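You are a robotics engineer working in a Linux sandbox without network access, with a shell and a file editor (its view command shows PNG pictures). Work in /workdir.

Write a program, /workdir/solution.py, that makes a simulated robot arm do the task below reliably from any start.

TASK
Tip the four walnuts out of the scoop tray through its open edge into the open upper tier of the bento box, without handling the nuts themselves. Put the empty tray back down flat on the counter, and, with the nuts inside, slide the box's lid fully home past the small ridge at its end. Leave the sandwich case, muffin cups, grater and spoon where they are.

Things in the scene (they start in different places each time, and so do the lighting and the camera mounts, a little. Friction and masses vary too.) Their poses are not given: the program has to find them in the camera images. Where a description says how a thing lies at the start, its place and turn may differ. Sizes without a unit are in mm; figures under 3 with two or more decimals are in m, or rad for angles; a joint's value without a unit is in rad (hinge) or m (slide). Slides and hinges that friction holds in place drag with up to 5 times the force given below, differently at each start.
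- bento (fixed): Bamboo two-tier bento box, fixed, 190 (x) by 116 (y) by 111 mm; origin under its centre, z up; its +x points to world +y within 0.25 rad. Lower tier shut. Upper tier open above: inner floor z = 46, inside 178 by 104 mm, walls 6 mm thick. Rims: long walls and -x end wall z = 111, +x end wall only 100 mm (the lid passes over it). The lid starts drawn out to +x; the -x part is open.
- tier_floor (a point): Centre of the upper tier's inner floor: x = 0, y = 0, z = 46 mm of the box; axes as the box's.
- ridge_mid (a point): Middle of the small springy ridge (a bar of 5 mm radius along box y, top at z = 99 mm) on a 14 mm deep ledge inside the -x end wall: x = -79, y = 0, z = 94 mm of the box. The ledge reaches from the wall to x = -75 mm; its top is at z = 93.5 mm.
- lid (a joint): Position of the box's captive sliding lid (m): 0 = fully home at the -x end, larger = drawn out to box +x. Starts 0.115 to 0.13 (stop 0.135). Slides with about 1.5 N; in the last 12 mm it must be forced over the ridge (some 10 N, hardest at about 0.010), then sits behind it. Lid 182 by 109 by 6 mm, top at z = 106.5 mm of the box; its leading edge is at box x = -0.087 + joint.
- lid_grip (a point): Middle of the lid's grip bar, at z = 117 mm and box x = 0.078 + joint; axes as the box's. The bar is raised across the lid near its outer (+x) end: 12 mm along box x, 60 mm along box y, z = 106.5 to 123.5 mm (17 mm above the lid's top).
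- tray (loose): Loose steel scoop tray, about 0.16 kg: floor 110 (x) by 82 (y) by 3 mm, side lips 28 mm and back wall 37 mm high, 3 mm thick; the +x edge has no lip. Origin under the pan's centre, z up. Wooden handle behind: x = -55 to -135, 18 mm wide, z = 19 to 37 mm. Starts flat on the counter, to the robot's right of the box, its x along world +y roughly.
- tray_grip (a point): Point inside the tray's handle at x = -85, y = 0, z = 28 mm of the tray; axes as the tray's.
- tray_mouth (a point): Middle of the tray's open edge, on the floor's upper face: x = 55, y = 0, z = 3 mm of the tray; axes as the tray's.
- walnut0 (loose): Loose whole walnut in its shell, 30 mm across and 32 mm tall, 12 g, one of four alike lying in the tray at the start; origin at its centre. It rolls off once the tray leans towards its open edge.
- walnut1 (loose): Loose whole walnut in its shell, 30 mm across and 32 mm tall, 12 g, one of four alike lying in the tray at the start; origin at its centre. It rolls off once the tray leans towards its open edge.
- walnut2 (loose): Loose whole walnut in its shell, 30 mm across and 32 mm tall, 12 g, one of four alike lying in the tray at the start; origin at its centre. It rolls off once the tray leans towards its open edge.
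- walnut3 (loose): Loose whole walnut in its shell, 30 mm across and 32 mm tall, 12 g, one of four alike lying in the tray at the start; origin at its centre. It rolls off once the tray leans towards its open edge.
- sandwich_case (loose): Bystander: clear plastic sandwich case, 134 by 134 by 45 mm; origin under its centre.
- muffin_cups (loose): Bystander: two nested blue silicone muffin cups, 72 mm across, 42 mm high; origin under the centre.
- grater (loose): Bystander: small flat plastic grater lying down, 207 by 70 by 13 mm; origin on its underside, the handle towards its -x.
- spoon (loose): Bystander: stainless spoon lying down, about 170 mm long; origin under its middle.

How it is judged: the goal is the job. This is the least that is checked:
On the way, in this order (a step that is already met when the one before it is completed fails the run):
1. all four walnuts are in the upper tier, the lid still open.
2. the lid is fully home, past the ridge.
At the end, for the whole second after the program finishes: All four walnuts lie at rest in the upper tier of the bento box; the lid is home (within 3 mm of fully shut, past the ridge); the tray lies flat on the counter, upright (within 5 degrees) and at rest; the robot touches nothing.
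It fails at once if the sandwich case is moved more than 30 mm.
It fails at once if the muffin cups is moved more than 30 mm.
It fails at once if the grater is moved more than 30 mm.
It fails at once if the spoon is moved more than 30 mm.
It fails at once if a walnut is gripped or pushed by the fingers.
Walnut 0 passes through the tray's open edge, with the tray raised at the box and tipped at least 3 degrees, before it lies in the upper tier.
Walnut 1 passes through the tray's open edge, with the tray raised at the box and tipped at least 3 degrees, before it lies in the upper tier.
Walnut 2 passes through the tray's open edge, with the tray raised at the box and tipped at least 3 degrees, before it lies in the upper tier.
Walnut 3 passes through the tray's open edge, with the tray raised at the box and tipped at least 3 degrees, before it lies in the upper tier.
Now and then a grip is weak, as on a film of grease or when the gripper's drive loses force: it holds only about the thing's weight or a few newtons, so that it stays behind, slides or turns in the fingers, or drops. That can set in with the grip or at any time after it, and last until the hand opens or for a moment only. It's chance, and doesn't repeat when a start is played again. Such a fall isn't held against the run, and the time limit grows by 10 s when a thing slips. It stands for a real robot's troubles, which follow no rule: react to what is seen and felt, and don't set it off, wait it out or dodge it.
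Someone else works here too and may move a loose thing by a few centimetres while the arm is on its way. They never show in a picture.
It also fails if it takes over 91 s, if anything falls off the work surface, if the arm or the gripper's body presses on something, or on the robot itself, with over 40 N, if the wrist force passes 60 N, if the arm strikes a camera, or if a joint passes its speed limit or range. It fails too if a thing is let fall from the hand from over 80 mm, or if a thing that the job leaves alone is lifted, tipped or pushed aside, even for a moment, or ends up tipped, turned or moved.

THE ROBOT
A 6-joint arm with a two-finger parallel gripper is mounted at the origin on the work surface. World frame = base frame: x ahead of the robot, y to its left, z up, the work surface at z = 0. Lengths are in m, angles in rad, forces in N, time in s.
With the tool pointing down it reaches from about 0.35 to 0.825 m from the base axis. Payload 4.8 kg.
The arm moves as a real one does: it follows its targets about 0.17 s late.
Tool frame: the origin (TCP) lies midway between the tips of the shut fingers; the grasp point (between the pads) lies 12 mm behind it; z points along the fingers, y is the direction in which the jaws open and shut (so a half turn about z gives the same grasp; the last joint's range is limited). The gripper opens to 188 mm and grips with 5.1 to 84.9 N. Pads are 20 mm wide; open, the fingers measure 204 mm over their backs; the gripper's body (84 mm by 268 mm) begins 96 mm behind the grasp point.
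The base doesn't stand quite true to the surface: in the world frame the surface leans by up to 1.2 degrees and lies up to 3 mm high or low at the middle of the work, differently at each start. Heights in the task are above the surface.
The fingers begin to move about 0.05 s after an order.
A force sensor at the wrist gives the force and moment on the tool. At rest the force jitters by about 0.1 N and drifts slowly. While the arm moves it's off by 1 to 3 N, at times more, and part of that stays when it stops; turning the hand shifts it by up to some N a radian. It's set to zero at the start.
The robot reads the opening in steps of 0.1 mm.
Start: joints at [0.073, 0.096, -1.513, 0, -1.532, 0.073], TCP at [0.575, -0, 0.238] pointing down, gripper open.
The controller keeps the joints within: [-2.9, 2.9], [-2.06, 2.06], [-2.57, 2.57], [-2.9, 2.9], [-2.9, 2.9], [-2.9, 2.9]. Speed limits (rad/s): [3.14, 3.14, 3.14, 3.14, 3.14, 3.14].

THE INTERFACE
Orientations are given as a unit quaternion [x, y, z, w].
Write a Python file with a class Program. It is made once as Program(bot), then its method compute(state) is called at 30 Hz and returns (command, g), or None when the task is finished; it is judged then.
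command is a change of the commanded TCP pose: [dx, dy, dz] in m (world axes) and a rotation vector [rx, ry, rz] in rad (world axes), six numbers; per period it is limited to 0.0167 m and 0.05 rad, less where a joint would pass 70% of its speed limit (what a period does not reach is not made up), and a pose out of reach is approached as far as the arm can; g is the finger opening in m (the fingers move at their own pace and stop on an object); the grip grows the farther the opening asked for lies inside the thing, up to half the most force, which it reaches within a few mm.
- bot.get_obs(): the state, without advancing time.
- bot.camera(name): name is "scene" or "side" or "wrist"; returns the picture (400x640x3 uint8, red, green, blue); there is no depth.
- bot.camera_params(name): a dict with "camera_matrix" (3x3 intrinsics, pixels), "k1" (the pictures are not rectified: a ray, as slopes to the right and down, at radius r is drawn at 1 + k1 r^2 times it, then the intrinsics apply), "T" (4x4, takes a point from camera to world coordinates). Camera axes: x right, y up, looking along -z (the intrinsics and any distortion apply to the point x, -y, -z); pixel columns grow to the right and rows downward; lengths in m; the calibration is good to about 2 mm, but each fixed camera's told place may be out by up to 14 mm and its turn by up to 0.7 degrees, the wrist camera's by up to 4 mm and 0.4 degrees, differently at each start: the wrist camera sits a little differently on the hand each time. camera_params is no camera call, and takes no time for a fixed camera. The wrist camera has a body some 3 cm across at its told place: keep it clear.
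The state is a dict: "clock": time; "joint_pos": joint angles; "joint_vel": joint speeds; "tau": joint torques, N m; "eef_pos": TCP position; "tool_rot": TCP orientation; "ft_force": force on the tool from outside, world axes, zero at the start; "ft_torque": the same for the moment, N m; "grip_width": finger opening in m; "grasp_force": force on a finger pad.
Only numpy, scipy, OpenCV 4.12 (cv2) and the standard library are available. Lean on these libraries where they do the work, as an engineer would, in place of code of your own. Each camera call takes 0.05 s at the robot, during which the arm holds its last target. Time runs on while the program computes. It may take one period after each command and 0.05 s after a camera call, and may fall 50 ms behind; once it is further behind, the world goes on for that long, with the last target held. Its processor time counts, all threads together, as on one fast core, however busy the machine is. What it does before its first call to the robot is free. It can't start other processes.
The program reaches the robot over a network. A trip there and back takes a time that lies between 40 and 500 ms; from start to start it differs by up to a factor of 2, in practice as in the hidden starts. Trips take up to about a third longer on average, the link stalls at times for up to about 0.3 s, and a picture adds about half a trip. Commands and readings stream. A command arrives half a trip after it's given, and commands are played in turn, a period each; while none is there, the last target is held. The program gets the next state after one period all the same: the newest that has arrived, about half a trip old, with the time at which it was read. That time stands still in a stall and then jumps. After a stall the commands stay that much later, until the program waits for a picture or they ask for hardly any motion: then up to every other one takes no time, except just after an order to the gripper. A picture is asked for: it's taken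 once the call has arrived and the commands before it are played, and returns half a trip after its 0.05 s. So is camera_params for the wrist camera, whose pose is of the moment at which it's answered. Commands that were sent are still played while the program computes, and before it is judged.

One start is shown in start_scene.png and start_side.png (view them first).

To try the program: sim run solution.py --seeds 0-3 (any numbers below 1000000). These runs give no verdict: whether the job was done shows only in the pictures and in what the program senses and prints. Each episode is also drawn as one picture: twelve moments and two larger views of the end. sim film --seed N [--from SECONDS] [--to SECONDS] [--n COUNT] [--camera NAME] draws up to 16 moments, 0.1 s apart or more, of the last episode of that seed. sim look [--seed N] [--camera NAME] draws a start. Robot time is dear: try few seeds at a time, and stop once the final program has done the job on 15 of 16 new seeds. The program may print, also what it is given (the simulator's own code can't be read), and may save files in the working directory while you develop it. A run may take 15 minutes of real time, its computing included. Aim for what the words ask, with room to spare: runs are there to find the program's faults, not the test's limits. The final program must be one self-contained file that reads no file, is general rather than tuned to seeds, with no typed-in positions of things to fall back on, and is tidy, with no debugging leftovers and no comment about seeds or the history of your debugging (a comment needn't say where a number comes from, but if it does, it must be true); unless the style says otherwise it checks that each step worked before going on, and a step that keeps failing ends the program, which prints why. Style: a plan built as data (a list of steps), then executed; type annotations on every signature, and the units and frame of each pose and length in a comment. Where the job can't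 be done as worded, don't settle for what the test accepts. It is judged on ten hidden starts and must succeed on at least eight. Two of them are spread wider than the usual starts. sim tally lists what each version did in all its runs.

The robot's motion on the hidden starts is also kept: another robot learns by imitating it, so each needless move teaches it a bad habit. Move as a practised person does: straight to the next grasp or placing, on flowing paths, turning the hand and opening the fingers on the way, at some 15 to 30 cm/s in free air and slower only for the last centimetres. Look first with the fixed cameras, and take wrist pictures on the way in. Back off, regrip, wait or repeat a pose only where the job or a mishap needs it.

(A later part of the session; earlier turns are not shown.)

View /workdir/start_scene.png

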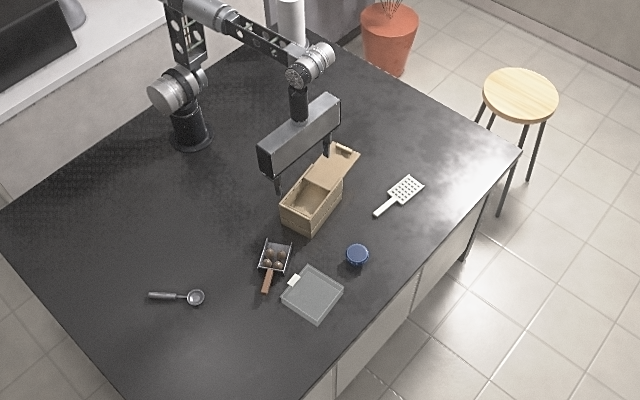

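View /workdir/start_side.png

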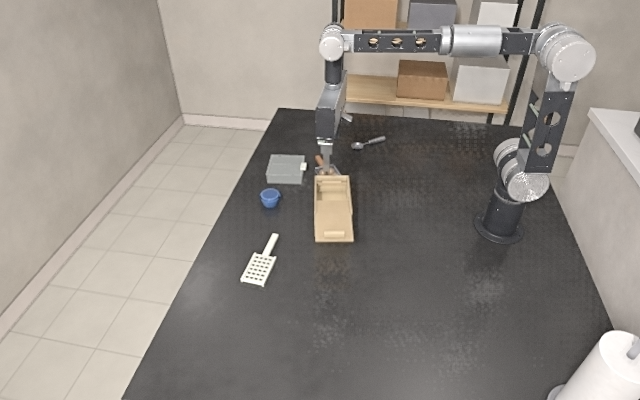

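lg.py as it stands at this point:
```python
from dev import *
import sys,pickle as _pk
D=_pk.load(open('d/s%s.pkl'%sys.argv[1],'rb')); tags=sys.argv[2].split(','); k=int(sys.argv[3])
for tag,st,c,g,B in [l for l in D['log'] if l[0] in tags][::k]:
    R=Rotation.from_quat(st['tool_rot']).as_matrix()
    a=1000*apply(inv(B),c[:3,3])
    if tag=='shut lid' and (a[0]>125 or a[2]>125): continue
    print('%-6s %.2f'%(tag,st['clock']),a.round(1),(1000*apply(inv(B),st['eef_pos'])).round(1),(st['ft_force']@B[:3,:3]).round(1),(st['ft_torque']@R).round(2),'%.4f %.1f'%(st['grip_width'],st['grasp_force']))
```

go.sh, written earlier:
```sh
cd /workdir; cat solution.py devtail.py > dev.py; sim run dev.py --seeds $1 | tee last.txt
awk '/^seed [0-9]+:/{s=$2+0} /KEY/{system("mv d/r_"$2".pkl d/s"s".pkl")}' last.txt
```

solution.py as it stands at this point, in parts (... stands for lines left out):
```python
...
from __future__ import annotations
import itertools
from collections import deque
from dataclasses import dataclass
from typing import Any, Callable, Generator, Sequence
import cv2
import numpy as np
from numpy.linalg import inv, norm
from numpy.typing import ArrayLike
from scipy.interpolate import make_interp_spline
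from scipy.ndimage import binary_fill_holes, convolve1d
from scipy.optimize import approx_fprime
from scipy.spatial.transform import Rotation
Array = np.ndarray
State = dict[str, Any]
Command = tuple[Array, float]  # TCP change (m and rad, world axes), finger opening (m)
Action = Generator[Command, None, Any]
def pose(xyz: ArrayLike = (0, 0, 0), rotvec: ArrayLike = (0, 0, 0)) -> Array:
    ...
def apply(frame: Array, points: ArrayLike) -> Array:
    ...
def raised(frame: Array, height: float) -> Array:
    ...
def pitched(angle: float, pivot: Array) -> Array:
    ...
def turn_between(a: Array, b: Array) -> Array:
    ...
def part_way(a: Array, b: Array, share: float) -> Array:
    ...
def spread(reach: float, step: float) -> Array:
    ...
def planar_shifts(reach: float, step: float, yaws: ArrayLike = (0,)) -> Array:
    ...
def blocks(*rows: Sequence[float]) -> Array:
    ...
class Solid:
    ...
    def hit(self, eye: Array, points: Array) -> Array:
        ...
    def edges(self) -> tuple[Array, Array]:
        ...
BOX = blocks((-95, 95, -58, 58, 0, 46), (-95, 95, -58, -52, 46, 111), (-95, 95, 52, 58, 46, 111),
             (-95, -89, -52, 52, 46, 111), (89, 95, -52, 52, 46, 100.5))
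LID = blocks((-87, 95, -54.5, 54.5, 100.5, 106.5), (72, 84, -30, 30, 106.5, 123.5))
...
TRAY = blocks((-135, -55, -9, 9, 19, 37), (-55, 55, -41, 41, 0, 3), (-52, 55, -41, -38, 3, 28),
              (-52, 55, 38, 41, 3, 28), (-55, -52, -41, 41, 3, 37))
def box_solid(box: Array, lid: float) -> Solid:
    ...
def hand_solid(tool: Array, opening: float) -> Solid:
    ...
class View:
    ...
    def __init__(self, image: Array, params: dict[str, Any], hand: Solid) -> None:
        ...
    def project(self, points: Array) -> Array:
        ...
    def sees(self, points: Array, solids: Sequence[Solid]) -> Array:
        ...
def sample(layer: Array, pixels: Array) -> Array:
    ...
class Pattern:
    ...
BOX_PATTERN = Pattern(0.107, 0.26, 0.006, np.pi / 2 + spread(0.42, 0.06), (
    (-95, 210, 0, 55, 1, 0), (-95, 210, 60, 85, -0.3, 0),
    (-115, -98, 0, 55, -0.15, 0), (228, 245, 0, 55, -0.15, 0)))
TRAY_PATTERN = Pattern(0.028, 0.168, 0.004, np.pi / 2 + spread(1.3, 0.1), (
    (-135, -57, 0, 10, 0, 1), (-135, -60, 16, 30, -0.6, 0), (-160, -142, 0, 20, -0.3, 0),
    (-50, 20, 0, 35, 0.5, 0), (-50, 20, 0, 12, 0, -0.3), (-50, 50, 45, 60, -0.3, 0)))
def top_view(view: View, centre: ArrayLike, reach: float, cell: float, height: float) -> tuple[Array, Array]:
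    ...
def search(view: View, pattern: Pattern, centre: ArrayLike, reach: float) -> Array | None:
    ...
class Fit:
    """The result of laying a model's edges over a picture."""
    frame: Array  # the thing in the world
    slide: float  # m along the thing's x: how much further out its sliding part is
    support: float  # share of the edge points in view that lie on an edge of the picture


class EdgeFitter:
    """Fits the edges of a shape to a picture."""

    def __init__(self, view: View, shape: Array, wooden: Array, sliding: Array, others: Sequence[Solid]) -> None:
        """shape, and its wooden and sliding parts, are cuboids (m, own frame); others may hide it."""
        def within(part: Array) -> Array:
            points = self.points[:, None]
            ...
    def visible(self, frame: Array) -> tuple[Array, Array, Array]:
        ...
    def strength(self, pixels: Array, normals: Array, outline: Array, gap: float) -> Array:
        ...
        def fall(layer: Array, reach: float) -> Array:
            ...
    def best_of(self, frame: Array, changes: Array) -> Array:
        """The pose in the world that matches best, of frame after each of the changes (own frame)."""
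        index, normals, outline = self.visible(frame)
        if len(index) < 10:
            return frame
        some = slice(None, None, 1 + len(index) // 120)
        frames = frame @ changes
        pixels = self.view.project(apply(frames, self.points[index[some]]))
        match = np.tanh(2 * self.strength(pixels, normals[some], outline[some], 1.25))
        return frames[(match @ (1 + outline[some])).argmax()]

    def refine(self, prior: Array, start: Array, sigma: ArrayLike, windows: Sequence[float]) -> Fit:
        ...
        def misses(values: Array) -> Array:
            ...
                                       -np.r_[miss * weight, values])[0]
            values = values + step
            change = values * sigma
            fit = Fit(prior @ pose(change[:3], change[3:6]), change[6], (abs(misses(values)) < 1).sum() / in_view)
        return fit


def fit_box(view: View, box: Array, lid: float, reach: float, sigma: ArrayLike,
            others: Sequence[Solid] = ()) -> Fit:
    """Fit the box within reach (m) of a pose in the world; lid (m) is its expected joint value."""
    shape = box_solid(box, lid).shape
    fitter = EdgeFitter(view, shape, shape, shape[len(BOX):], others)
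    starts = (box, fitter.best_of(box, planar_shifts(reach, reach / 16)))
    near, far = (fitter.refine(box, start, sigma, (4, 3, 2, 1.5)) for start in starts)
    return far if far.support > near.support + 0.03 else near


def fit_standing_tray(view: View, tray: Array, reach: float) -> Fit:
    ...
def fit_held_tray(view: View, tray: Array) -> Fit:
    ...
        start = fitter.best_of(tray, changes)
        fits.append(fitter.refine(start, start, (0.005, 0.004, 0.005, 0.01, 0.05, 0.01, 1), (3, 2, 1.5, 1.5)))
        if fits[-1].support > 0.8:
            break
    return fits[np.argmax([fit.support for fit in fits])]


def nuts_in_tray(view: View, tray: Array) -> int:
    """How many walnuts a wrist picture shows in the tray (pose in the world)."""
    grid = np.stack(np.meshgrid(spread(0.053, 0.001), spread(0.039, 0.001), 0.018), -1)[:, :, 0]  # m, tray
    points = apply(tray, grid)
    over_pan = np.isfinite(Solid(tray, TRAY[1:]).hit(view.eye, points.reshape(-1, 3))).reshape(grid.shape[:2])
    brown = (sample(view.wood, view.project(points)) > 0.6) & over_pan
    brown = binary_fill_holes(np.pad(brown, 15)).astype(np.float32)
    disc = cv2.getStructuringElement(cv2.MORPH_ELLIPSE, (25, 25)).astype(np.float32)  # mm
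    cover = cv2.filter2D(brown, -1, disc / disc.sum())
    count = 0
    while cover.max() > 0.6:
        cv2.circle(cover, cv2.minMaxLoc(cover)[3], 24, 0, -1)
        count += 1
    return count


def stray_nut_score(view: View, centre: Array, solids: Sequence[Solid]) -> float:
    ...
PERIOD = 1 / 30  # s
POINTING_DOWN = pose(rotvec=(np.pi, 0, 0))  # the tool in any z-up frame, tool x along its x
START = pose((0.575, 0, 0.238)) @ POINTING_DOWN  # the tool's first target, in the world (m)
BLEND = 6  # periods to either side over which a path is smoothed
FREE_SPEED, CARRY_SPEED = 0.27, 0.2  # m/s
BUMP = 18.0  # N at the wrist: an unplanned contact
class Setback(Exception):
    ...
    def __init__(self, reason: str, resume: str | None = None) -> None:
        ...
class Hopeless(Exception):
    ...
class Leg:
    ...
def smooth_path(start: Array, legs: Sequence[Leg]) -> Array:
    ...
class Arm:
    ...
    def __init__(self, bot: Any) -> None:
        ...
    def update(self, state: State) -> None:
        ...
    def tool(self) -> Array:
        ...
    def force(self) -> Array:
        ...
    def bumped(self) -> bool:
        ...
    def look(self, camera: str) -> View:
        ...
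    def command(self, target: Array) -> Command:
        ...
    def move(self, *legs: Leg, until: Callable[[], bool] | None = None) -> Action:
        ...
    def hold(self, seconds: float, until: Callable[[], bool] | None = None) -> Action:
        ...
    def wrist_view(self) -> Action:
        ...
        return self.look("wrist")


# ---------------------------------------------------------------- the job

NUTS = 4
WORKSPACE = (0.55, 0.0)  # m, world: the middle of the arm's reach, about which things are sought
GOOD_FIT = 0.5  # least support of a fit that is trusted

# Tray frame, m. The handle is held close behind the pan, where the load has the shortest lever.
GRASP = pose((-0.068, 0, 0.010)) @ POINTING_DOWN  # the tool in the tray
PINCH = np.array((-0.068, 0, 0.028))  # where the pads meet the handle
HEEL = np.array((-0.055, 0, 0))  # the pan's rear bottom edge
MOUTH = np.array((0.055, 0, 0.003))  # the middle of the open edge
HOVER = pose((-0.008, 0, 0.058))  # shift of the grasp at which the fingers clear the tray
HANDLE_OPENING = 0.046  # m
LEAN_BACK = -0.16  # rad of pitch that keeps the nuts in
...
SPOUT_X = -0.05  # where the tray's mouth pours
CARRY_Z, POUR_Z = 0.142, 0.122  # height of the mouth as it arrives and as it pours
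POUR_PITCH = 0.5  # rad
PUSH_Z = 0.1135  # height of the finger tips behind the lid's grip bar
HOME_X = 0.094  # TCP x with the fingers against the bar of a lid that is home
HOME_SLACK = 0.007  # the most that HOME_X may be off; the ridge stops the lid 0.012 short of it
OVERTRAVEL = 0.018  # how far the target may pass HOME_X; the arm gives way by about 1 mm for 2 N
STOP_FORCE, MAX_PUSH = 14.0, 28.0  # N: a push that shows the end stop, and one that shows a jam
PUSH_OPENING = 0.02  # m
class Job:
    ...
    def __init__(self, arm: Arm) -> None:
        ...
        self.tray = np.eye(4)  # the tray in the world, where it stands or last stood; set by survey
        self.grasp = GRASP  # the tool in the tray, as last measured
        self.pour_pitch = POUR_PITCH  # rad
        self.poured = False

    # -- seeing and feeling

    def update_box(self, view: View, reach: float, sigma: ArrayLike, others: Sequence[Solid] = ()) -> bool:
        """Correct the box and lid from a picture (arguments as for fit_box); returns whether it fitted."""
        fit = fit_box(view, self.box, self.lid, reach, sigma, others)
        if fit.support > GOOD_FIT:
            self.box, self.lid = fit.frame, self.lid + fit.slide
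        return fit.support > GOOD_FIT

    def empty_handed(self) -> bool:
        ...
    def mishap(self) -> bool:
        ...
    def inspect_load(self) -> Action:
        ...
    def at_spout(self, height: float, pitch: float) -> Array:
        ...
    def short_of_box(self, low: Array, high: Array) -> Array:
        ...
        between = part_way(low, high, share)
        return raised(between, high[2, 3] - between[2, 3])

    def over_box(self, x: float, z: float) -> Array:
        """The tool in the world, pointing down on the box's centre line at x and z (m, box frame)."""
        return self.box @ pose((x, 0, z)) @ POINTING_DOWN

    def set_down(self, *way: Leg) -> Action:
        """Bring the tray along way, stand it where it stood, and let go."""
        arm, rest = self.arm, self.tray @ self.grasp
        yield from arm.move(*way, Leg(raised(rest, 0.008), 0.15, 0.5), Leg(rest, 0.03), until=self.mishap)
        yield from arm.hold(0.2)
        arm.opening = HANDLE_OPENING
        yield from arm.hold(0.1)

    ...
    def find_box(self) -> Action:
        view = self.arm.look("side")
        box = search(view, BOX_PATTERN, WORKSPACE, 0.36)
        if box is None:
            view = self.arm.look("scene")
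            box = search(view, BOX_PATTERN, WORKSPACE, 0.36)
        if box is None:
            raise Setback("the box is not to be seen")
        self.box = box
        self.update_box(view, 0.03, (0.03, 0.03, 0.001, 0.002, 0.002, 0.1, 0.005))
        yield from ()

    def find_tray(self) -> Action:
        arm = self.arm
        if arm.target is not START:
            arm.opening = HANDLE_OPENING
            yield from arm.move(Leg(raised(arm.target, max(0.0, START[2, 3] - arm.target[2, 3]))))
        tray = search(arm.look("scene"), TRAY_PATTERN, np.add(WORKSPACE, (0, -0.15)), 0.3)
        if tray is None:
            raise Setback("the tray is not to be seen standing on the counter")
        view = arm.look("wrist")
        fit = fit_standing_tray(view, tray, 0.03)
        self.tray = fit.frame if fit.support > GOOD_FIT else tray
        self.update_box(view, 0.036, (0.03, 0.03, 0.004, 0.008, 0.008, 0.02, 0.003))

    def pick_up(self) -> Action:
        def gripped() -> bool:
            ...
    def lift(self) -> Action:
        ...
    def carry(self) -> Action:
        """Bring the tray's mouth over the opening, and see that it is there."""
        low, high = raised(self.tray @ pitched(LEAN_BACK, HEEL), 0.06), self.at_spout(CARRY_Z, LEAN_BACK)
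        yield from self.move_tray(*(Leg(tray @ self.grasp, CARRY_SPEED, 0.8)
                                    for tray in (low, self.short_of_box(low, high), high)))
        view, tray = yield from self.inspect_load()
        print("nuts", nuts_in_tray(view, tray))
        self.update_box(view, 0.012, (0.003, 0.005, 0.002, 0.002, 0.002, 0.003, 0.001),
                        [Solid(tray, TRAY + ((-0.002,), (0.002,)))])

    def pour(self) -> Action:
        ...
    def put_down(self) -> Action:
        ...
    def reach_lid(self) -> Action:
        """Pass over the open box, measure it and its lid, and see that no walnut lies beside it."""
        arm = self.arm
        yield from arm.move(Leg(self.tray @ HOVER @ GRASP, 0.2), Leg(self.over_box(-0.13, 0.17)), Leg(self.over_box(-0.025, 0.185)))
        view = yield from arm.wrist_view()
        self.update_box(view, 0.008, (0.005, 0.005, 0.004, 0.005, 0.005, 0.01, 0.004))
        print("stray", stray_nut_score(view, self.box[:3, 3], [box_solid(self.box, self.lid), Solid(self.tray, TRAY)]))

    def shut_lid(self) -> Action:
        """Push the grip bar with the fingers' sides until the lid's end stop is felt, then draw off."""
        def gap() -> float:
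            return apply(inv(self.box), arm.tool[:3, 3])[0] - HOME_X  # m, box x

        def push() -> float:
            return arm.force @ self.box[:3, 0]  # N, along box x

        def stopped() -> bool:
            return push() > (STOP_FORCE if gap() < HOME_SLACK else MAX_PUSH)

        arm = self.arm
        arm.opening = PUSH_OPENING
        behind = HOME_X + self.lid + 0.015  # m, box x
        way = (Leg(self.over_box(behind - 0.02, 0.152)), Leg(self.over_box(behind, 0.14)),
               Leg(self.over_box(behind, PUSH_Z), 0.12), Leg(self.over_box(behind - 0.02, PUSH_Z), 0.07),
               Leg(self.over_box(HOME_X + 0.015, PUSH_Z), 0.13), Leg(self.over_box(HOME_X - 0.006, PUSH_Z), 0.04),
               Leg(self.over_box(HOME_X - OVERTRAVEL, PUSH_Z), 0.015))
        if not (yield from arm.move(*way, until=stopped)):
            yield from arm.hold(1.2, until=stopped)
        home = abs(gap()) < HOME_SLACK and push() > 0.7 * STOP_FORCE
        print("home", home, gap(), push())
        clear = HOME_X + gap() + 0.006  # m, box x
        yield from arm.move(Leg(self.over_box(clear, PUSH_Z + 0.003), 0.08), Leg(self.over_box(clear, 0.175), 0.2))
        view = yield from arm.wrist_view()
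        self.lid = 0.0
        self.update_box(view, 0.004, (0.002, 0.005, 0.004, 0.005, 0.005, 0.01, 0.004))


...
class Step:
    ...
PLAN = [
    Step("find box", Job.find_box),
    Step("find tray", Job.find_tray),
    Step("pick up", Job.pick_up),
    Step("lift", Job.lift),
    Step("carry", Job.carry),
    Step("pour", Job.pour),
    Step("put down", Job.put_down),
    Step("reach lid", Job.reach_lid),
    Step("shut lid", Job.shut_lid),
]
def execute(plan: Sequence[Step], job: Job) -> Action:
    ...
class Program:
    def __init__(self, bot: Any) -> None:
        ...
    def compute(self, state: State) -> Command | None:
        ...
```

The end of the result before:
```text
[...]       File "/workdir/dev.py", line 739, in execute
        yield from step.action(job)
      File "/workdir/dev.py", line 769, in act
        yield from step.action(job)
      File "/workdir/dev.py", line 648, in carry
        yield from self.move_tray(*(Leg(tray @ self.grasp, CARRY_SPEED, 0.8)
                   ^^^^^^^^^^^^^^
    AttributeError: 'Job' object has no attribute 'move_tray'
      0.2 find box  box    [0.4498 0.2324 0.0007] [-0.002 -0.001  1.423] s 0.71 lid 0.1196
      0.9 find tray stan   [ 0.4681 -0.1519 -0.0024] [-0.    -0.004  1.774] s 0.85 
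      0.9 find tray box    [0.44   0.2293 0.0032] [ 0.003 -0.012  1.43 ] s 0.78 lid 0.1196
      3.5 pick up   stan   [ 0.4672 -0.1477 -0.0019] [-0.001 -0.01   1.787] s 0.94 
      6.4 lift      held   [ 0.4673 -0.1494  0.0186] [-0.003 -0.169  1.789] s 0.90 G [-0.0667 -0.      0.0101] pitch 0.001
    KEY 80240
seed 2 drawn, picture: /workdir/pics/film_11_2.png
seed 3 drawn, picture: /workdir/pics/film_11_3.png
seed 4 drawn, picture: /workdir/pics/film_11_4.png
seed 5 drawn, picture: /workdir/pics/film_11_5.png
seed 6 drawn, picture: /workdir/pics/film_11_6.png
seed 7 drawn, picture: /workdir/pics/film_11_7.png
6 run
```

```bash
cd /workdir; cat > ov.py <<'E'
from solution import *
import sys,pickle
def mk(p):
    tag,im,par,st=p
    v=View(im,par,hand_solid(pose(st['eef_pos'],Rotation.from_quat(st['tool_rot']).as_rotvec()),st['grip_width'])); v.im=im; return v
def tile(v,shape,T,txt):
    f=EdgeFitter(v,shape,shape,shape,()); i=f.visible(T)[0]; uv=v.project(apply(T,f.points[i]))
    c=(uv.max(0)+uv.min(0))/2; k=420/(np.ptp(uv,axis=0).max()+50); M=np.array([[k,0,210-k*c[0]],[0,k,210-k*c[1]]])
    im=cv2.warpAffine(v.im,M,(420,420),flags=cv2.INTER_CUBIC)
    for q in uv*k+M[:,2]: cv2.circle(im,tuple(np.round(q).astype(int)),1,(0,255,0),-1)
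    cv2.putText(im,txt,(3,15),0,.5,(255,255,0)); return im
def save(out):
    out+=[out[0]*0]*(-len(out)%4)
    cv2.imwrite('m.png',np.vstack([np.hstack(out[k:k+4]) for k in range(0,len(out),4)])[...,::-1])
if __name__=='__main__':
    out=[]
    for sd in sys.argv[1:]:
        D=pickle.load(open('d/s%s.pkl'%sd,'rb'))
        for no,n,T,lid,s,_ in D['fits']:
            out.append(tile(mk(D['pics'][no]),box_solid(T,lid).shape if n=='fit_box' else TRAY,T,'%s %s %.2f'%(sd,D['pics'][no][0],s)))
    save(out)
E
python3 ov.py 5 6
```

View /workdir/m.png

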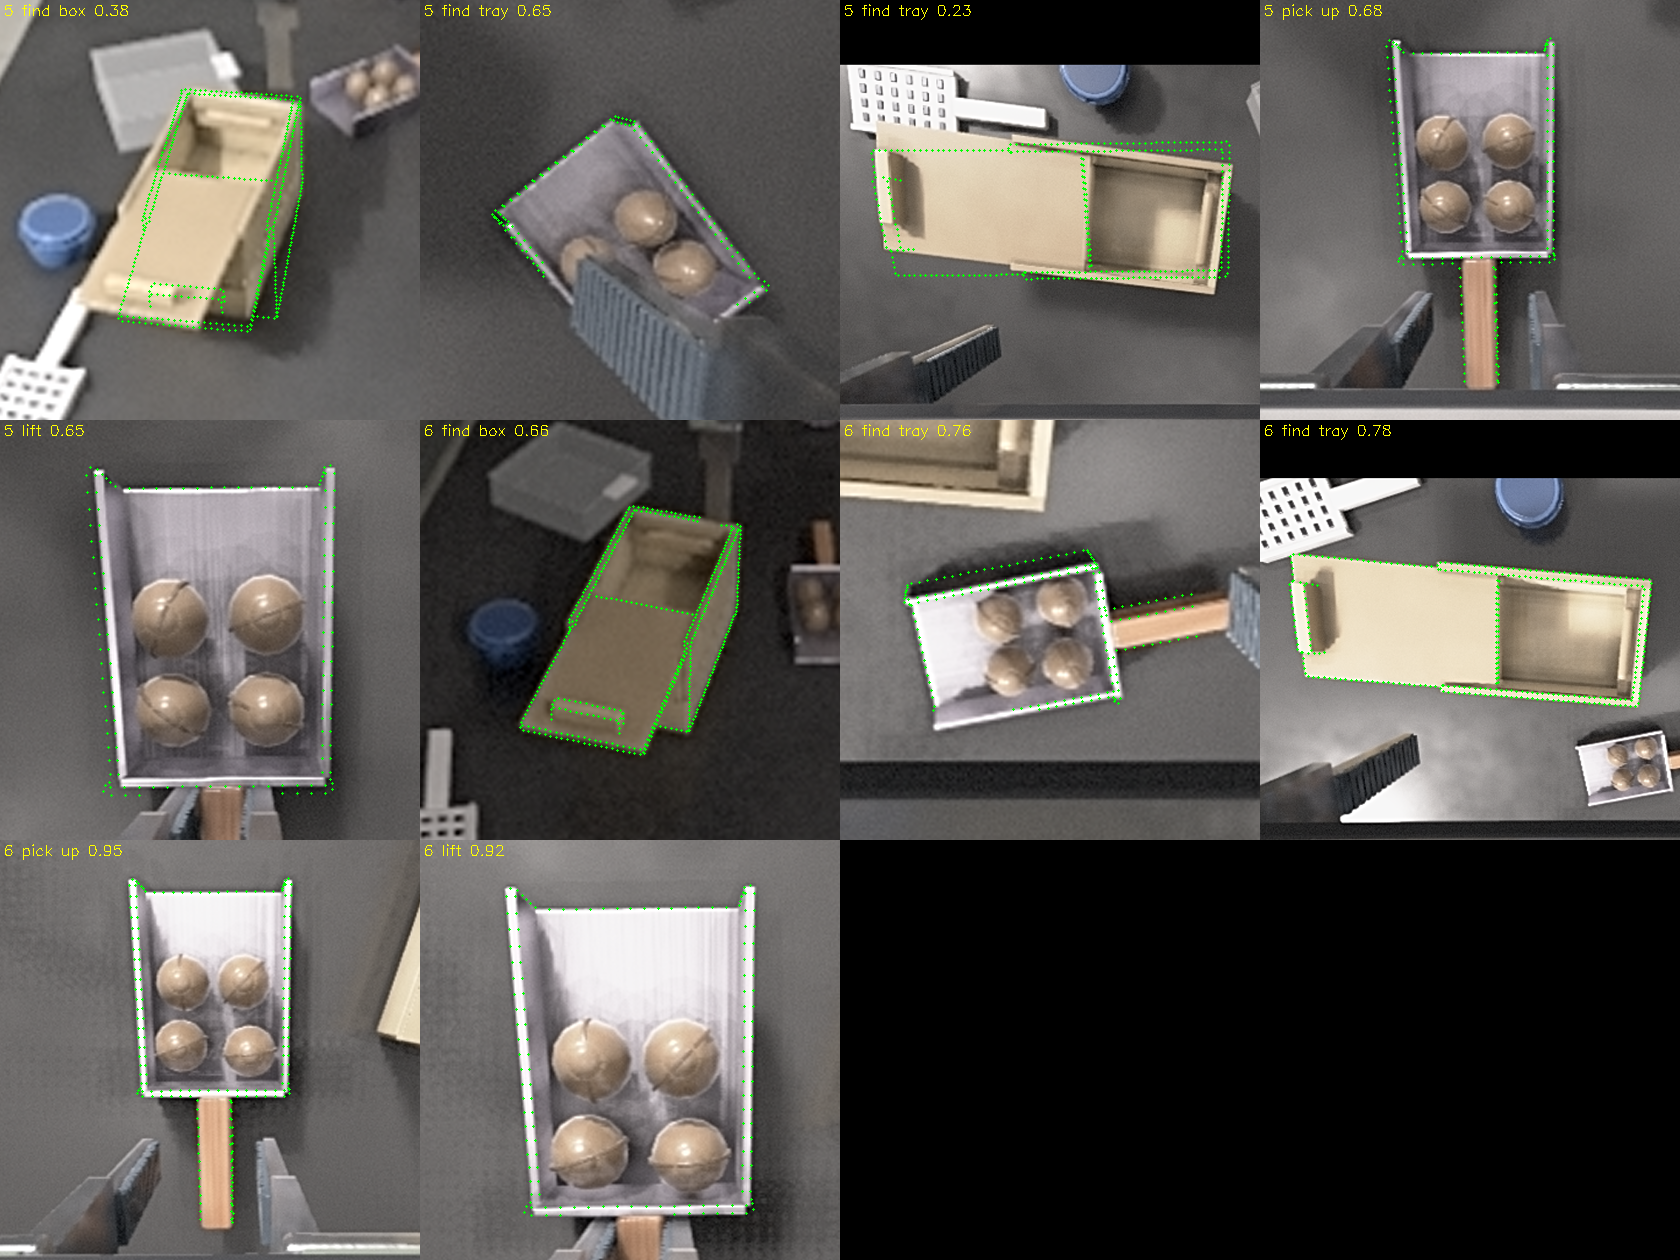

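```bash
cd /workdir; python3 - <<'E'
s=open('solution.py').read()
def rep(a,b):
    global s
    assert s.count(a)==1,a
    s=s.replace(a,b)
a=s.index('def fit_box('); b=s.index('def nuts_in_tray')
s=s[:a]+'''def fit_box(view: View, box: Array, lid: float, changes: Array, sigma: ArrayLike,
            others: Sequence[Solid] = ()) -> Fit:
    """Fit the box at a pose in the world or after one of the changes; lid (m) is its expected joint."""
    shape = box_solid(box, lid).shape
    fitter = EdgeFitter(view, shape, shape, shape[len(BOX):], others)
    near, far = (fitter.refine(box, start, sigma, (4, 3, 2, 1.5)) for start in (box, fitter.best_of(box, changes)))
    return far if far.support > near.support + 0.03 else near


def fit_tray(view: View, tray: Array, changes: Array, pitch_sigma: float) -> Fit:
    """Fit the tray after one of the changes to a pose in the world; its pitch is sure to pitch_sigma (rad)."""
    fitter = EdgeFitter(view, TRAY, TRAY[:1], TRAY[:0], ())
    start = fitter.best_of(tray, changes)
    # The lips' inner and outer edges look alike, so the distance from the camera is searched too.
    sight = apply(inv(start), view.eye)
    nearby = planar_shifts(0.003, 0.001, spread(0.015, 0.015))
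    start = fitter.best_of(start, np.vstack([pose(sight * rise / sight[2]) @ nearby for rise in spread(0.014, 0.002)]))
    return fitter.refine(start, start, (0.005, 0.005, 0.004, 0.008, pitch_sigma, 0.03, 1), (2, 1.5, 1.5))


def fit_standing_tray(view: View, tray: Array, reach: float) -> Fit:
    """Fit the tray on the counter within reach (m) of a pose in the world."""
    level = pose(tray[:3, 3] * (1, 1, 0), (0, 0, np.arctan2(tray[1, 0], tray[0, 0])))
    return fit_tray(view, level, planar_shifts(reach, reach / 10, spread(0.09, 0.03)), 0.008)


def fit_held_tray(view: View, tray: Array) -> Fit:
    """Fit the tray in the hand, expected at a pose in the world; it may have turned or slid."""
    best = Fit(tray, 0.0, 0.0)
    # Pitches (rad) and shifts along x, y and z (m) of the tray: first nearby, then after a slip.
    for ranges in ((spread(0.06, 0.015), spread(0.004, 0.001), spread(0.005, 0.001), (0,)),
                   (np.arange(-0.2, 1.0, 0.025), spread(0.015, 0.0015), (0,), np.arange(-0.021, 0.007, 0.003))):
        rows = np.array(list(itertools.product(*ranges)))
        fit = fit_tray(view, tray, pose(PINCH + rows[:, 1:], rows[:, :1] * (0, 1, 0)) @ pose(-PINCH), 0.05)
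        if fit.support > best.support:
            best = fit
        if best.support > 0.8:
            break
    return best


'''+s[b:]
rep('def update_box(self, view: View, reach: float,','def update_box(self, view: View, changes: Array,')
rep('self.lid, reach, sigma','self.lid, changes, sigma')
rep('(view, 0.03, (','(view, planar_shifts(0.036, 0.004, spread(0.24, 0.03)), (')
rep('(view, 0.036, (','(view, planar_shifts(0.036, 0.002, spread(0.02, 0.02)), (')
rep('(view, 0.012, (','(view, planar_shifts(0.012, 0.001), (')
rep('(view, 0.008, (','(view, planar_shifts(0.008, 0.001), (')
rep('(view, 0.004, (','(view, planar_shifts(0.004, 0.001), (')
rep('''    def set_down(''','''    def move_tray(self, *way: Leg) -> Action:
        """Follow way with the tray in the hand, stopping if it is lost or knocks against something."""
        arm = self.arm
        if not (yield from arm.move(*way, until=self.mishap)):
            return
        if self.empty_handed():
            raise Setback("the tray slipped out of the hand", "find tray")
        yield from arm.move(Leg(raised(arm.tool, 0.02), 0.1))
        yield from self.inspect_load()
        raise Setback("the tray knocked against something")

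    def set_down(''')
open('solution.py','w').write(s)
E
cat > st.py <<'E'
from ov import *
import glob,time
np.set_printoptions(precision=1,suppress=True)
rng=np.random.default_rng(0)
for f in sys.argv[1:]:
    D=pickle.load(open('d/s%s.pkl'%f,'rb')); V=[mk(p) for p in D['pics']]; t=time.process_time()
    B=search(V[0],BOX_PATTERN,WORKSPACE,.36); r=fit_box(V[0],B,.1225,planar_shifts(0.036, 0.004, spread(0.24, 0.03)),(0.03, 0.03, 0.001, 0.002, 0.002, 0.1, 0.005))
    t=time.process_time()-t
    r2=fit_box(V[2],r.frame,.1225+r.slide,planar_shifts(0.036, 0.002, spread(0.02, 0.02)),(0.03, 0.03, 0.004, 0.008, 0.008, 0.02, 0.003))
    print(f,'box %.2f %.2f'%(r.support,r2.support),1000*(inv(B)@r.frame)[:2,3],'%.2f t%.2f'%(turn_between(B,r.frame)[2],t),1000*(r2.frame-r.frame)[:3,3],end=' ')
    T=[x for x in D['fits'] if x[0]==3][0][2]
    R=[fit_standing_tray(V[3],T@pose(rng.uniform(-.007,.007,3),(0,0,rng.uniform(-.07,.07))),.012) for _ in range(8)]
    P=np.array([x.frame[:3,3] for x in R])*1000; print('tray %.2f'%min(x.support for x in R),np.ptp(P,axis=0),P[0,2].round(1),end=' ')
    T=[x for x in D['fits'] if x[0]==4][0][2]
    R=[fit_held_tray(V[4],T@pitched(-rng.uniform(0,.4),PINCH)@pose((rng.uniform(-.005,.005),rng.uniform(-.002,.002),rng.uniform(0,.01)))) for _ in range(6)]
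    P=np.array([apply(x.frame,MOUTH) for x in R])*1000; print('held %.2f'%min(x.support for x in R),np.ptp(P,axis=0))
E
OMP_NUM_THREADS=1 python3 st.py 0 1 2 3 4 5 6 7
```

```text
0 box 0.64 0.89 [-6.  -8.8] -0.00 t0.50 [-0.5 -9.9  6.6] tray 0.92 [0.  0.  0.1] 2.7 held 0.70 [1.3 2.1 5.3]
1 box 0.79 0.85 [1.1 4.3] -0.03 t0.33 [-2.3  6.9  3.5] tray 0.92 [0.  0.  0.1] 1.4 held 0.94 [0.  0.  0.1]
2 box 0.73 0.83 [-15.7 -13.7] 0.03 t0.38 [-19.1 -17.7  -1.3] tray 0.77 [0.5 2.4 8.1] -2.7 held 0.94 [0.  0.  0.1]
3 box 0.68 0.87 [ 0.7 -6.4] -0.01 t0.35 [-3.4  3.7 -1.6] tray 0.90 [0.  0.1 0.1] -2.5 held 0.60 [3.  3.1 5.8]
4 box 0.75 0.74 [-10.1  -8.1] 0.03 t0.38 [-3.1  0.7  0.7] tray 0.93 [0.  0.  0.1] 1.2 held 0.61 [2.9 2.4 5.5]
5 box 0.72 0.82 [  6.5 -15.6] -0.19 t0.39 [ 2.2 -9.1  0.1] tray 0.72 [0.  2.7 7.8] 2.0 held 0.92 [0.  0.  0.1]
6 box 0.66 0.78 [-19.  13.] -0.04 t0.37 [-1.3 -0.8  5. ] tray 0.95 [0. 0. 0.] 7.6 held 0.68 [0.3 2.7 6. ]
7 box 0.71 0.78 [ 4.6 -1.2] -0.03 t0.44 [-9.8 -3.2  2.4] tray 0.93 [0. 0. 0.] -1.9 held 0.60 [ 0.3  4.8 10.9]
```

```bash
cd /workdir; python3 - <<'E'
s=open('solution.py').read()
def rep(a,b):
    global s
    assert s.count(a)==1,a
    s=s.replace(a,b)
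a=s.index("    # The lips' inner and outer"); b=s.index('def fit_standing_tray')
s=s[:a]+'''    # The lips' inner and outer edges look alike, so several distances from the camera are tried.
    sight = apply(inv(start), view.eye)  # m, tray frame
    best = Fit(start, 0.0, 0.0)
    for rise in (0, -0.005, 0.005, -0.01, 0.01):  # m
        guess = fitter.best_of(start @ pose(sight * rise / sight[2]), planar_shifts(0.004, 0.001, spread(0.03, 0.015)))
        fit = fitter.refine(guess, guess, (0.005, 0.005, 0.004, 0.008, pitch_sigma, 0.03, 1), (2.5, 1.5, 1.5))
        if fit.support > best.support:
            best = fit
        if best.support > SURE_FIT:
            break
    return best


'''+s[b:]
rep('best.support > 0.8:','best.support > SURE_FIT:')
rep('GOOD_FIT = 0.5  # least support of a fit that is trusted\n','')
rep('''class EdgeFitter:''','''GOOD_FIT, SURE_FIT = 0.5, 0.87  # support of a fit that is used, and of one that ends a search


class EdgeFitter:''')
rep('np.tanh(2 * self.strength(','np.tanh(0.7 * self.strength(')
open('solution.py','w').write(s)
E
OMP_NUM_THREADS=1 python3 st.py 0 1 2 3 4 5 6 7; python3 -m pyflakes solution.py
```

```text
0 box 0.64 0.89 [-6.  -8.8] -0.00 t0.49 [-0.5 -9.9  6.6] tray 0.91 [0.  0.  0.1] 2.7 held 0.68 [1.2 2.4 6. ]
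1 box 0.79 0.85 [1.1 4.3] -0.03 t0.41 [-2.3  6.9  3.5] tray 0.92 [0.  0.  0.1] 1.4 held 0.94 [0. 0. 0.]
2 box 0.73 0.83 [-15.7 -13.7] 0.03 t0.47 [-19.1 -17.7  -1.3] tray 0.91 [0.  0.  0.1] -2.6 held 0.62 [ 0.4  6.3 17.9]
3 box 0.68 0.87 [ 0.7 -6.4] -0.01 t0.39 [-3.4  3.7 -1.6] tray 0.90 [0.  0.1 0.1] -2.5 held 0.69 [ 2.5  4.4 11.3]
4 box 0.75 0.74 [-10.1  -8.1] 0.03 t0.46 [-3.1  0.7  0.7] tray 0.93 [0.  0.  0.1] 1.2 held 0.70 [1.3 3.2 1.4]
5 box 0.74 0.82 [  6.5 -15.6] -0.19 t0.38 [ 2.1 -9.2  0.2] tray 0.92 [0.  0.  0.1] -5.7 held 0.91 [0. 0. 0.]
6 box 0.66 0.78 [-19.  13.] -0.04 t0.40 [-1.3 -0.8  5. ] tray 0.95 [0.  0.  0.1] 7.4 held 0.92 [0.  0.  0.1]
7 box 0.71 0.78 [ 4.6 -1.2] -0.03 t0.43 [-9.8 -3.2  2.4] tray 0.94 [0. 0. 0.] -1.8 held 0.69 [ 2.6  4.5 11.5]
solution.py:698:9: local variable 'fit' is assigned to but never used
```

```bash
cd /workdir; python3 - <<'E'
s=open('solution.py').read()
def rep(a,b):
    global s
    assert s.count(a)==1,a
    s=s.replace(a,b)
rep('''changes: Array, pitch_sigma: float) -> Fit:
    """Fit the tray after one of the changes to a pose in the world; its pitch is sure to pitch_sigma (rad)."""''','''coarse: Array, fine: Array, pitch_sigma: float) -> Fit:
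    """Fit the tray by coarse, then fine changes to a pose in the world; pitch_sigma is in rad."""''')
rep('fitter.best_of(tray, changes)','fitter.best_of(tray, coarse)')
rep('sight[2]), planar_shifts(0.004, 0.001, spread(0.03, 0.015)))','sight[2]), fine)')
rep('spread(0.09, 0.03)), 0.008)','spread(0.09, 0.03)),\n                    planar_shifts(0.004, 0.001, spread(0.03, 0.015)), 0.008)')
rep('''    best = Fit(tray, 0.0, 0.0)
''','''    best = Fit(tray, 0.0, 0.0)
    fine = np.vstack([planar_shifts(0.004, 0.001) @ pitched(angle, PINCH) for angle in spread(0.12, 0.02)])
''')
rep('@ pose(-PINCH), 0.05)','@ pose(-PINCH), fine, 0.05)')
open('solution.py','w').write(s)
E
OMP_NUM_THREADS=1 python3 st.py 0 1 2 3 4 5 6 7 | sed 's/.*held/held/'; bash go.sh 5
```

```text
held 0.94 [0.  0.  0.1]
held 0.94 [0. 0. 0.]
held 0.94 [0.  0.  0.1]
held 0.62 [ 2.8  4.4 11.1]
held 0.66 [ 4.1  3.9 12.2]
held 0.91 [0.  0.  0.1]
held 0.92 [0.  0.  0.1]
held 0.89 [0.  0.  0.1]
seed 5: ran (23.85 s, 1.9 s of it while the program computed)
  peaks (forces smoothed over 0.04 s; joint_speed as a share of its limit): {'wrist_N': 30.28, 'joint_speed': 0.33}
  printed:
      0.2 find box  box    [ 0.6492  0.0555 -0.0002] [-0.001 -0.001  1.44 ] s 0.74 lid 0.1143
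      1.3 find tray stan   [ 0.5274 -0.2009 -0.0062] [-0.002 -0.     0.718] s 0.68 
      1.3 find tray box    [0.6513 0.0464 0.0001] [ 0.001 -0.004  1.449] s 0.83 lid 0.1166
      3.7 pick up   stan   [ 0.527  -0.1968 -0.0052] [ 0.004 -0.006  0.722] s 0.94 
      6.7 lift      held   [ 0.5291 -0.1974  0.0076] [ 0.006 -0.082  0.718] s 0.91 G [-0.0696  0.002   0.0123] pitch 0.083
      9.0 carry     held   [ 0.6381 -0.0596  0.1362] [-0.001 -0.094  1.445] s 0.71 G [-0.069   0.001   0.0018] pitch 0.154
    nuts 4
      9.0 carry     box    [ 0.6492  0.0521 -0.0005] [ 0.001 -0.004  1.449] s 0.98 lid 0.1166
     11.9 pour      held   [ 0.6368 -0.0495  0.1455] [0.004 0.466 1.45 ] s 0.63 G [-0.0671  0.001   0.0046] pitch 0.124
     15.1 put down  stan   [ 0.5321 -0.197  -0.0046] [ 0.006 -0.005  0.731] s 0.89 
     17.8 reach lid box    [0.6505 0.0525 0.0002] [ 0.002 -0.005  1.45 ] s 0.90 lid 0.1133
    stray 2.9605948205663494e-16
    home True 0.005999782325858405 14.269967582604796
     22.4 shut lid  box    [0.6516 0.0523 0.0012] [ 0.003 -0.006  1.452] s 0.91 lid 0.0010
    Done: the tray is empty and back on the counter, and the lid is home.
    KEY 20110
seed 5 drawn, picture: /workdir/pics/film_12_5.png
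1 run
```

```bash
cd /workdir; python3 ov.py 5; python3 lg.py 5 "lift,carry,pour,put down" 5; python3 lg.py 5 "shut lid" 2
```

View /workdir/m.png

```text
lift   5.45 [-307.3  139.1    5.5] [-307.   139.9    6. ] [0.3 0.5 0.1] [ 0.13 -0.02  0.01] 0.0177 42.3
lift   5.62 [-307.4  139.2    6.4] [-307.1  139.6    6. ] [-0.1 -0.1 -0.1] [ 0.07 -0.03 -0.03] 0.0178 31.8
lift   5.78 [-307.7  139.6   10.1] [-307.   139.3    5.9] [-1.1  0.3  0.5] [ 0.05 -0.16 -0.05] 0.0180 8.5
lift   5.95 [-308.1  140.    14. ] [-305.4  138.5    4.4] [-0.4 -0.1 -0.5] [-0.04 -0.05 -0.  ] 0.0179 8.5
lift   6.12 [-308.3  140.1   15.3] [-305.7  139.2    7.4] [ 0.2 -0.4 -1.6] [-0.02 -0.06  0.  ] 0.0180 8.5
lift   6.28 [-308.3  140.1   15.3] [-306.   141.7   10.4] [-0.3  0.6 -2.8] [-0.02 -0.38 -0.01] 0.0178 42.4
carry  6.45 [-308.3  140.1   15.3] [-307.   141.1   13.2] [-0.2  0.1 -2.8] [ 0.02 -0.39 -0.  ] 0.0178 42.4
carry  6.89 [-308.3  140.5   22.1] [-308.1  140.2   15.6] [-0.3 -0.2 -2.5] [-0.01 -0.43 -0.01] 0.0178 42.4
carry  7.06 [-307.5  141.1   48.1] [-308.2  140.1   15.9] [-0.2 -0.  -2.7] [ 0.01 -0.43 -0.02] 0.0178 42.4
carry  7.22 [-298.6  132.3   74.9] [-307.9  141.1   22. ] [-0.5 -0.1 -3.2] [ 0.   -0.44 -0.01] 0.0178 42.4
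carry  7.39 [-281.6  113.8   95.8] [-306.4  142.9   43.4] [-2.4 -0.6 -2.9] [ 0.01 -0.6  -0.02] 0.0178 42.4
carry  7.56 [-263.8   94.3  116. ] [-302.8  135.    70.5] [-0.5  0.8 -2.2] [-0.01 -0.62 -0.02] 0.0178 42.4
carry  7.72 [-244.1   73.3  129.4] [-292.3  118.7   95.7] [-0.2 -0.6 -3.2] [ 0.05 -0.58 -0.02] 0.0178 42.4
carry  7.89 [-221.4   49.9  131.5] [-274.6   99.2  116.1] [-0.2 -1.2 -2.4] [ 0.05 -0.59 -0.01] 0.0178 42.4
carry  8.05 [-198.1   26.1  131.4] [-255.9   78.7  129.8] [ 0.2 -1.6 -2. ] [ 0.03 -0.59 -0.02] 0.0178 42.4
carry  8.22 [-179.5    7.1  131.4] [-232.5   54.4  134.4] [-0.  -0.7 -3.3] [ 0.03 -0.61 -0.03] 0.0178 42.4
carry  8.39 [-174.6    2.   131.4] [-209.1   30.   134.8] [-0.8  0.1 -3.5] [ 0.03 -0.56 -0.02] 0.0178 42.4
carry  8.56 [-174.5    2.   131.4] [-185.3    7.7  134.9] [ 0.9 -1.8 -3.1] [-0.04 -0.67 -0.03] 0.0178 42.4
pour   8.72 [-179.9   -0.8  131.9] [-183.1   -0.7  134.1] [-0.  -1.2 -2.6] [ 0.   -0.53 -0.02] 0.0178 42.4
pour   9.60 [-179.3   -0.6  132.5] [-179.9   -0.8  132.4] [-0.7 -0.2 -2. ] [ 0.01 -0.59 -0.03] 0.0178 42.4
pour   9.77 [-176.6    0.1  134.7] [-180.    -0.8  132.3] [-0.9 -0.3 -1.9] [ 0.03 -0.59 -0.03] 0.0178 42.4
pour   9.93 [-173.5    0.9  138.6] [-180.7   -1.   131.7] [-0.3 -0.8 -3.2] [-0.1  -0.56 -0.01] 0.0178 42.4
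pour   10.10 [-170.9    1.   145.1] [-184.4    0.1  133.8] [-1.6  0.4 -1.9] [ 0.02 -0.58 -0.02] 0.0178 42.4
pour   10.26 [-168.6    1.   152.3] [-174.4    0.2  137.4] [-2.  0. -3.] [ 0.01 -0.32 -0.03] 0.0178 42.4
pour   10.43 [-166.2    1.   159.5] [-170.2   -0.1  143.9] [ 0.4  1.  -2.4] [ 0.03 -0.1   0.01] 0.0178 42.4
pour   10.60 [-163.9    1.   166.7] [-167.4   -1.1  150.9] [-0.2  0.2 -2.5] [-0.01  0.04 -0.02] 0.0178 42.4
pour   10.76 [-161.5    1.   173.9] [-165.    -1.   157.6] [ 0.5 -0.6 -2.6] [ 0.    0.13 -0.01] 0.0178 42.4
pour   10.93 [-159.8    1.   179.2] [-162.4   -0.5  165.4] [-0.3  0.4 -2.3] [-0.01  0.24 -0.01] 0.0178 42.4
pour   11.10 [-159.4    1.   180.4] [-160.     0.3  174.1] [ 0.3  0.1 -1.9] [ 0.03  0.37 -0.01] 0.0178 42.4
pour   11.27 [-159.4    1.   180.4] [-158.4    1.3  178.6] [ 0.6  0.3 -2.4] [ 0.    0.48 -0.01] 0.0178 42.4
pour   11.43 [-159.4    1.   180.4] [-158.8    1.2  180.5] [-0.1  0.2 -1.8] [-0.02  0.55 -0.01] 0.0178 42.5
put down 11.60 [-159.5    1.1  180.4] [-159.4    1.1  180.8] [ 0.1  0.  -2. ] [-0.01  0.55 -0.02] 0.0178 42.5
put down 12.46 [-165.7    6.2  179. ] [-159.4    1.   180.9] [-0. -0. -2.] [-0.    0.54  0.  ] 0.0178 42.5
put down 12.62 [-189.9   26.   173.7] [-159.4    1.   180.9] [-0.1 -0.  -2. ] [0.01 0.54 0.01] 0.0178 42.4
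put down 12.79 [-220.2   51.   166.9] [-164.6    6.1  178.3] [ 1.5 -1.5 -1.2] [-0.07  0.67 -0.01] 0.0178 42.4
put down 12.96 [-248.2   74.9  153.4] [-187.1   23.6  174.1] [-0.8 -0.5 -2.2] [-0.01  0.42 -0.03] 0.0178 42.4
put down 13.12 [-270.9   96.6  124.2] [-216.9   47.1  167.9] [ 1.   0.1 -2.8] [ 0.04  0.09 -0.04] 0.0178 42.4
put down 13.29 [-292.1  117.6   90.6] [-247.5   71.3  155. ] [ 1.   0.9 -1.7] [ 0.01 -0.06 -0.01] 0.0178 42.4
put down 13.46 [-307.7  133.1   59.2] [-271.6   96.6  128.3] [ 1.   0.3 -0.8] [ 0.06 -0.14 -0.01] 0.0178 42.4
put down 13.62 [-311.2  136.5   32.9] [-291.8  117.3   95.9] [ 0.3  0.7 -3.1] [ 0.02 -0.31 -0.02] 0.0178 42.4
put down 13.79 [-311.3  136.5   12.3] [-308.5  133.6   65.7] [-2.   1.7 -2.9] [ 0.03 -0.52  0.  ] 0.0178 42.5
put down 13.96 [-311.3  136.4    3.6] [-313.8  137.6   41.1] [-0.1  0.4 -1.6] [ 0.07 -0.38 -0.01] 0.0178 42.5
put down 14.12 [-311.3  136.4    0.8] [-313.2  137.4   18.5] [ 0.4  1.2 -2.1] [ 0.01 -0.34 -0.02] 0.0178 42.5
put down 14.29 [-311.3  136.4    0.6] [-312.3  136.1    8.5] [-0.5  1.5 10.9] [ 0.71 -0.09 -0.01] 0.0178 42.5
put down 14.46 [-311.3  136.4    0.6] [-313.   134.2    8.3] [ 0.1  4.9 28.2] [ 1.55  0.27 -0.03] 0.0177 42.5
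put down 14.62 [-311.3  136.4    0.6] [-313.3  133.6    8.2] [ 0.6  5.2 29.6] [ 1.52  0.35 -0.03] 0.0177 42.5
put down 14.78 [-311.3  136.4    0.6] [-312.7  133.5    2.9] [-1.  -1.1 -2.4] [-0.05 -0.18 -0.02] 0.0292 0.0
shut lid 20.14 [118.2   0.  113.5] [165.6   1.3 112.2] [ 4.3  0.3 -4.9] [ 0.08  1.21 -0.02] 0.0200 2.4
shut lid 20.21 [111.8   0.  113.5] [156.6   1.3 112.6] [ 4.2  0.4 -4.6] [ 0.17  1.18 -0.06] 0.0200 2.4
shut lid 20.27 [107.    0.  113.5] [147.6   1.2 113. ] [ 4.7  0.9 -5. ] [ 0.23  1.17 -0.06] 0.0200 2.4
shut lid 20.34 [103.6   0.  113.5] [138.8   1.1 113.3] [ 3.6  0.1 -4.3] [ 0.29  1.15 -0.07] 0.0200 2.4
shut lid 20.41 [100.8   0.  113.5] [130.2   1.  113.5] [ 4.5  0.6 -4.9] [ 0.32  1.15 -0.08] 0.0200 2.4
shut lid 20.48 [ 98.2   0.  113.5] [122.    0.8 113.7] [ 4.8  2.  -3.3] [ 0.43  1.11 -0.06] 0.0200 2.3
shut lid 20.54 [ 95.5   0.  113.5] [115.1   0.6 113.9] [ 4.   1.5 -3.1] [ 0.48  1.05 -0.07] 0.0200 2.3
shut lid 20.61 [ 92.9   0.  113.5] [109.7   0.5 114. ] [ 4.4  1.5 -3.5] [ 0.52  1.04 -0.06] 0.0200 2.2
shut lid 20.68 [ 90.5   0.  113.5] [105.6   0.4 114. ] [ 2.9  2.  -3.5] [ 0.53  1.04 -0.06] 0.0200 2.2
shut lid 20.74 [ 88.5   0.  113.5] [102.3   0.4 114. ] [ 3.   1.8 -3.7] [ 0.52  1.04 -0.05] 0.0200 2.2
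shut lid 20.81 [ 87.    0.  113.5] [100.5   0.3 114. ] [ 9.1  3.6 -3.6] [ 0.86  2.44 -0.07] 0.0200 5.2
shut lid 20.88 [ 85.8   0.  113.5] [100.2   0.4 114.1] [13.6  2.5 -3.9] [ 0.74  3.39 -0.01] 0.0200 7.1
shut lid 20.94 [ 85.3   0.  113.5] [100.    0.4 114.1] [16.   1.5 -4.5] [ 0.55  3.76 -0.  ] 0.0200 7.7
shut lid 21.01 [ 85.7   0.  113.5] [ 97.1   0.4 114.1] [11.2  1.1 -4.1] [ 0.46  2.79 -0.02] 0.0200 5.8
shut lid 21.07 [ 86.9   0.  113.7] [ 93.5   0.4 114. ] [ 6.3  2.  -3.2] [ 0.6   1.76 -0.04] 0.0200 3.7
shut lid 21.14 [ 89.5  -0.  114.1] [ 89.8   0.4 113.9] [ 3.6  1.3 -3. ] [ 0.48  1.02 -0.05] 0.0200 2.1
shut lid 21.21 [ 93.5   0.  114.8] [ 88.9   0.4 113.9] [ 7.5  2.8 -3. ] [ 0.73  1.84 -0.02] 0.0200 3.7
shut lid 21.27 [ 98.1   0.  116.4] [ 88.9   0.4 114. ] [ 9.3  2.6 -3.3] [ 0.74  2.36 -0.03] 0.0200 4.9
shut lid 21.34 [102.   -0.  120.4] [ 88.9   0.4 114. ] [ 9.6  2.5 -3.5] [ 0.76  2.42 -0.01] 0.0200 5.1
```

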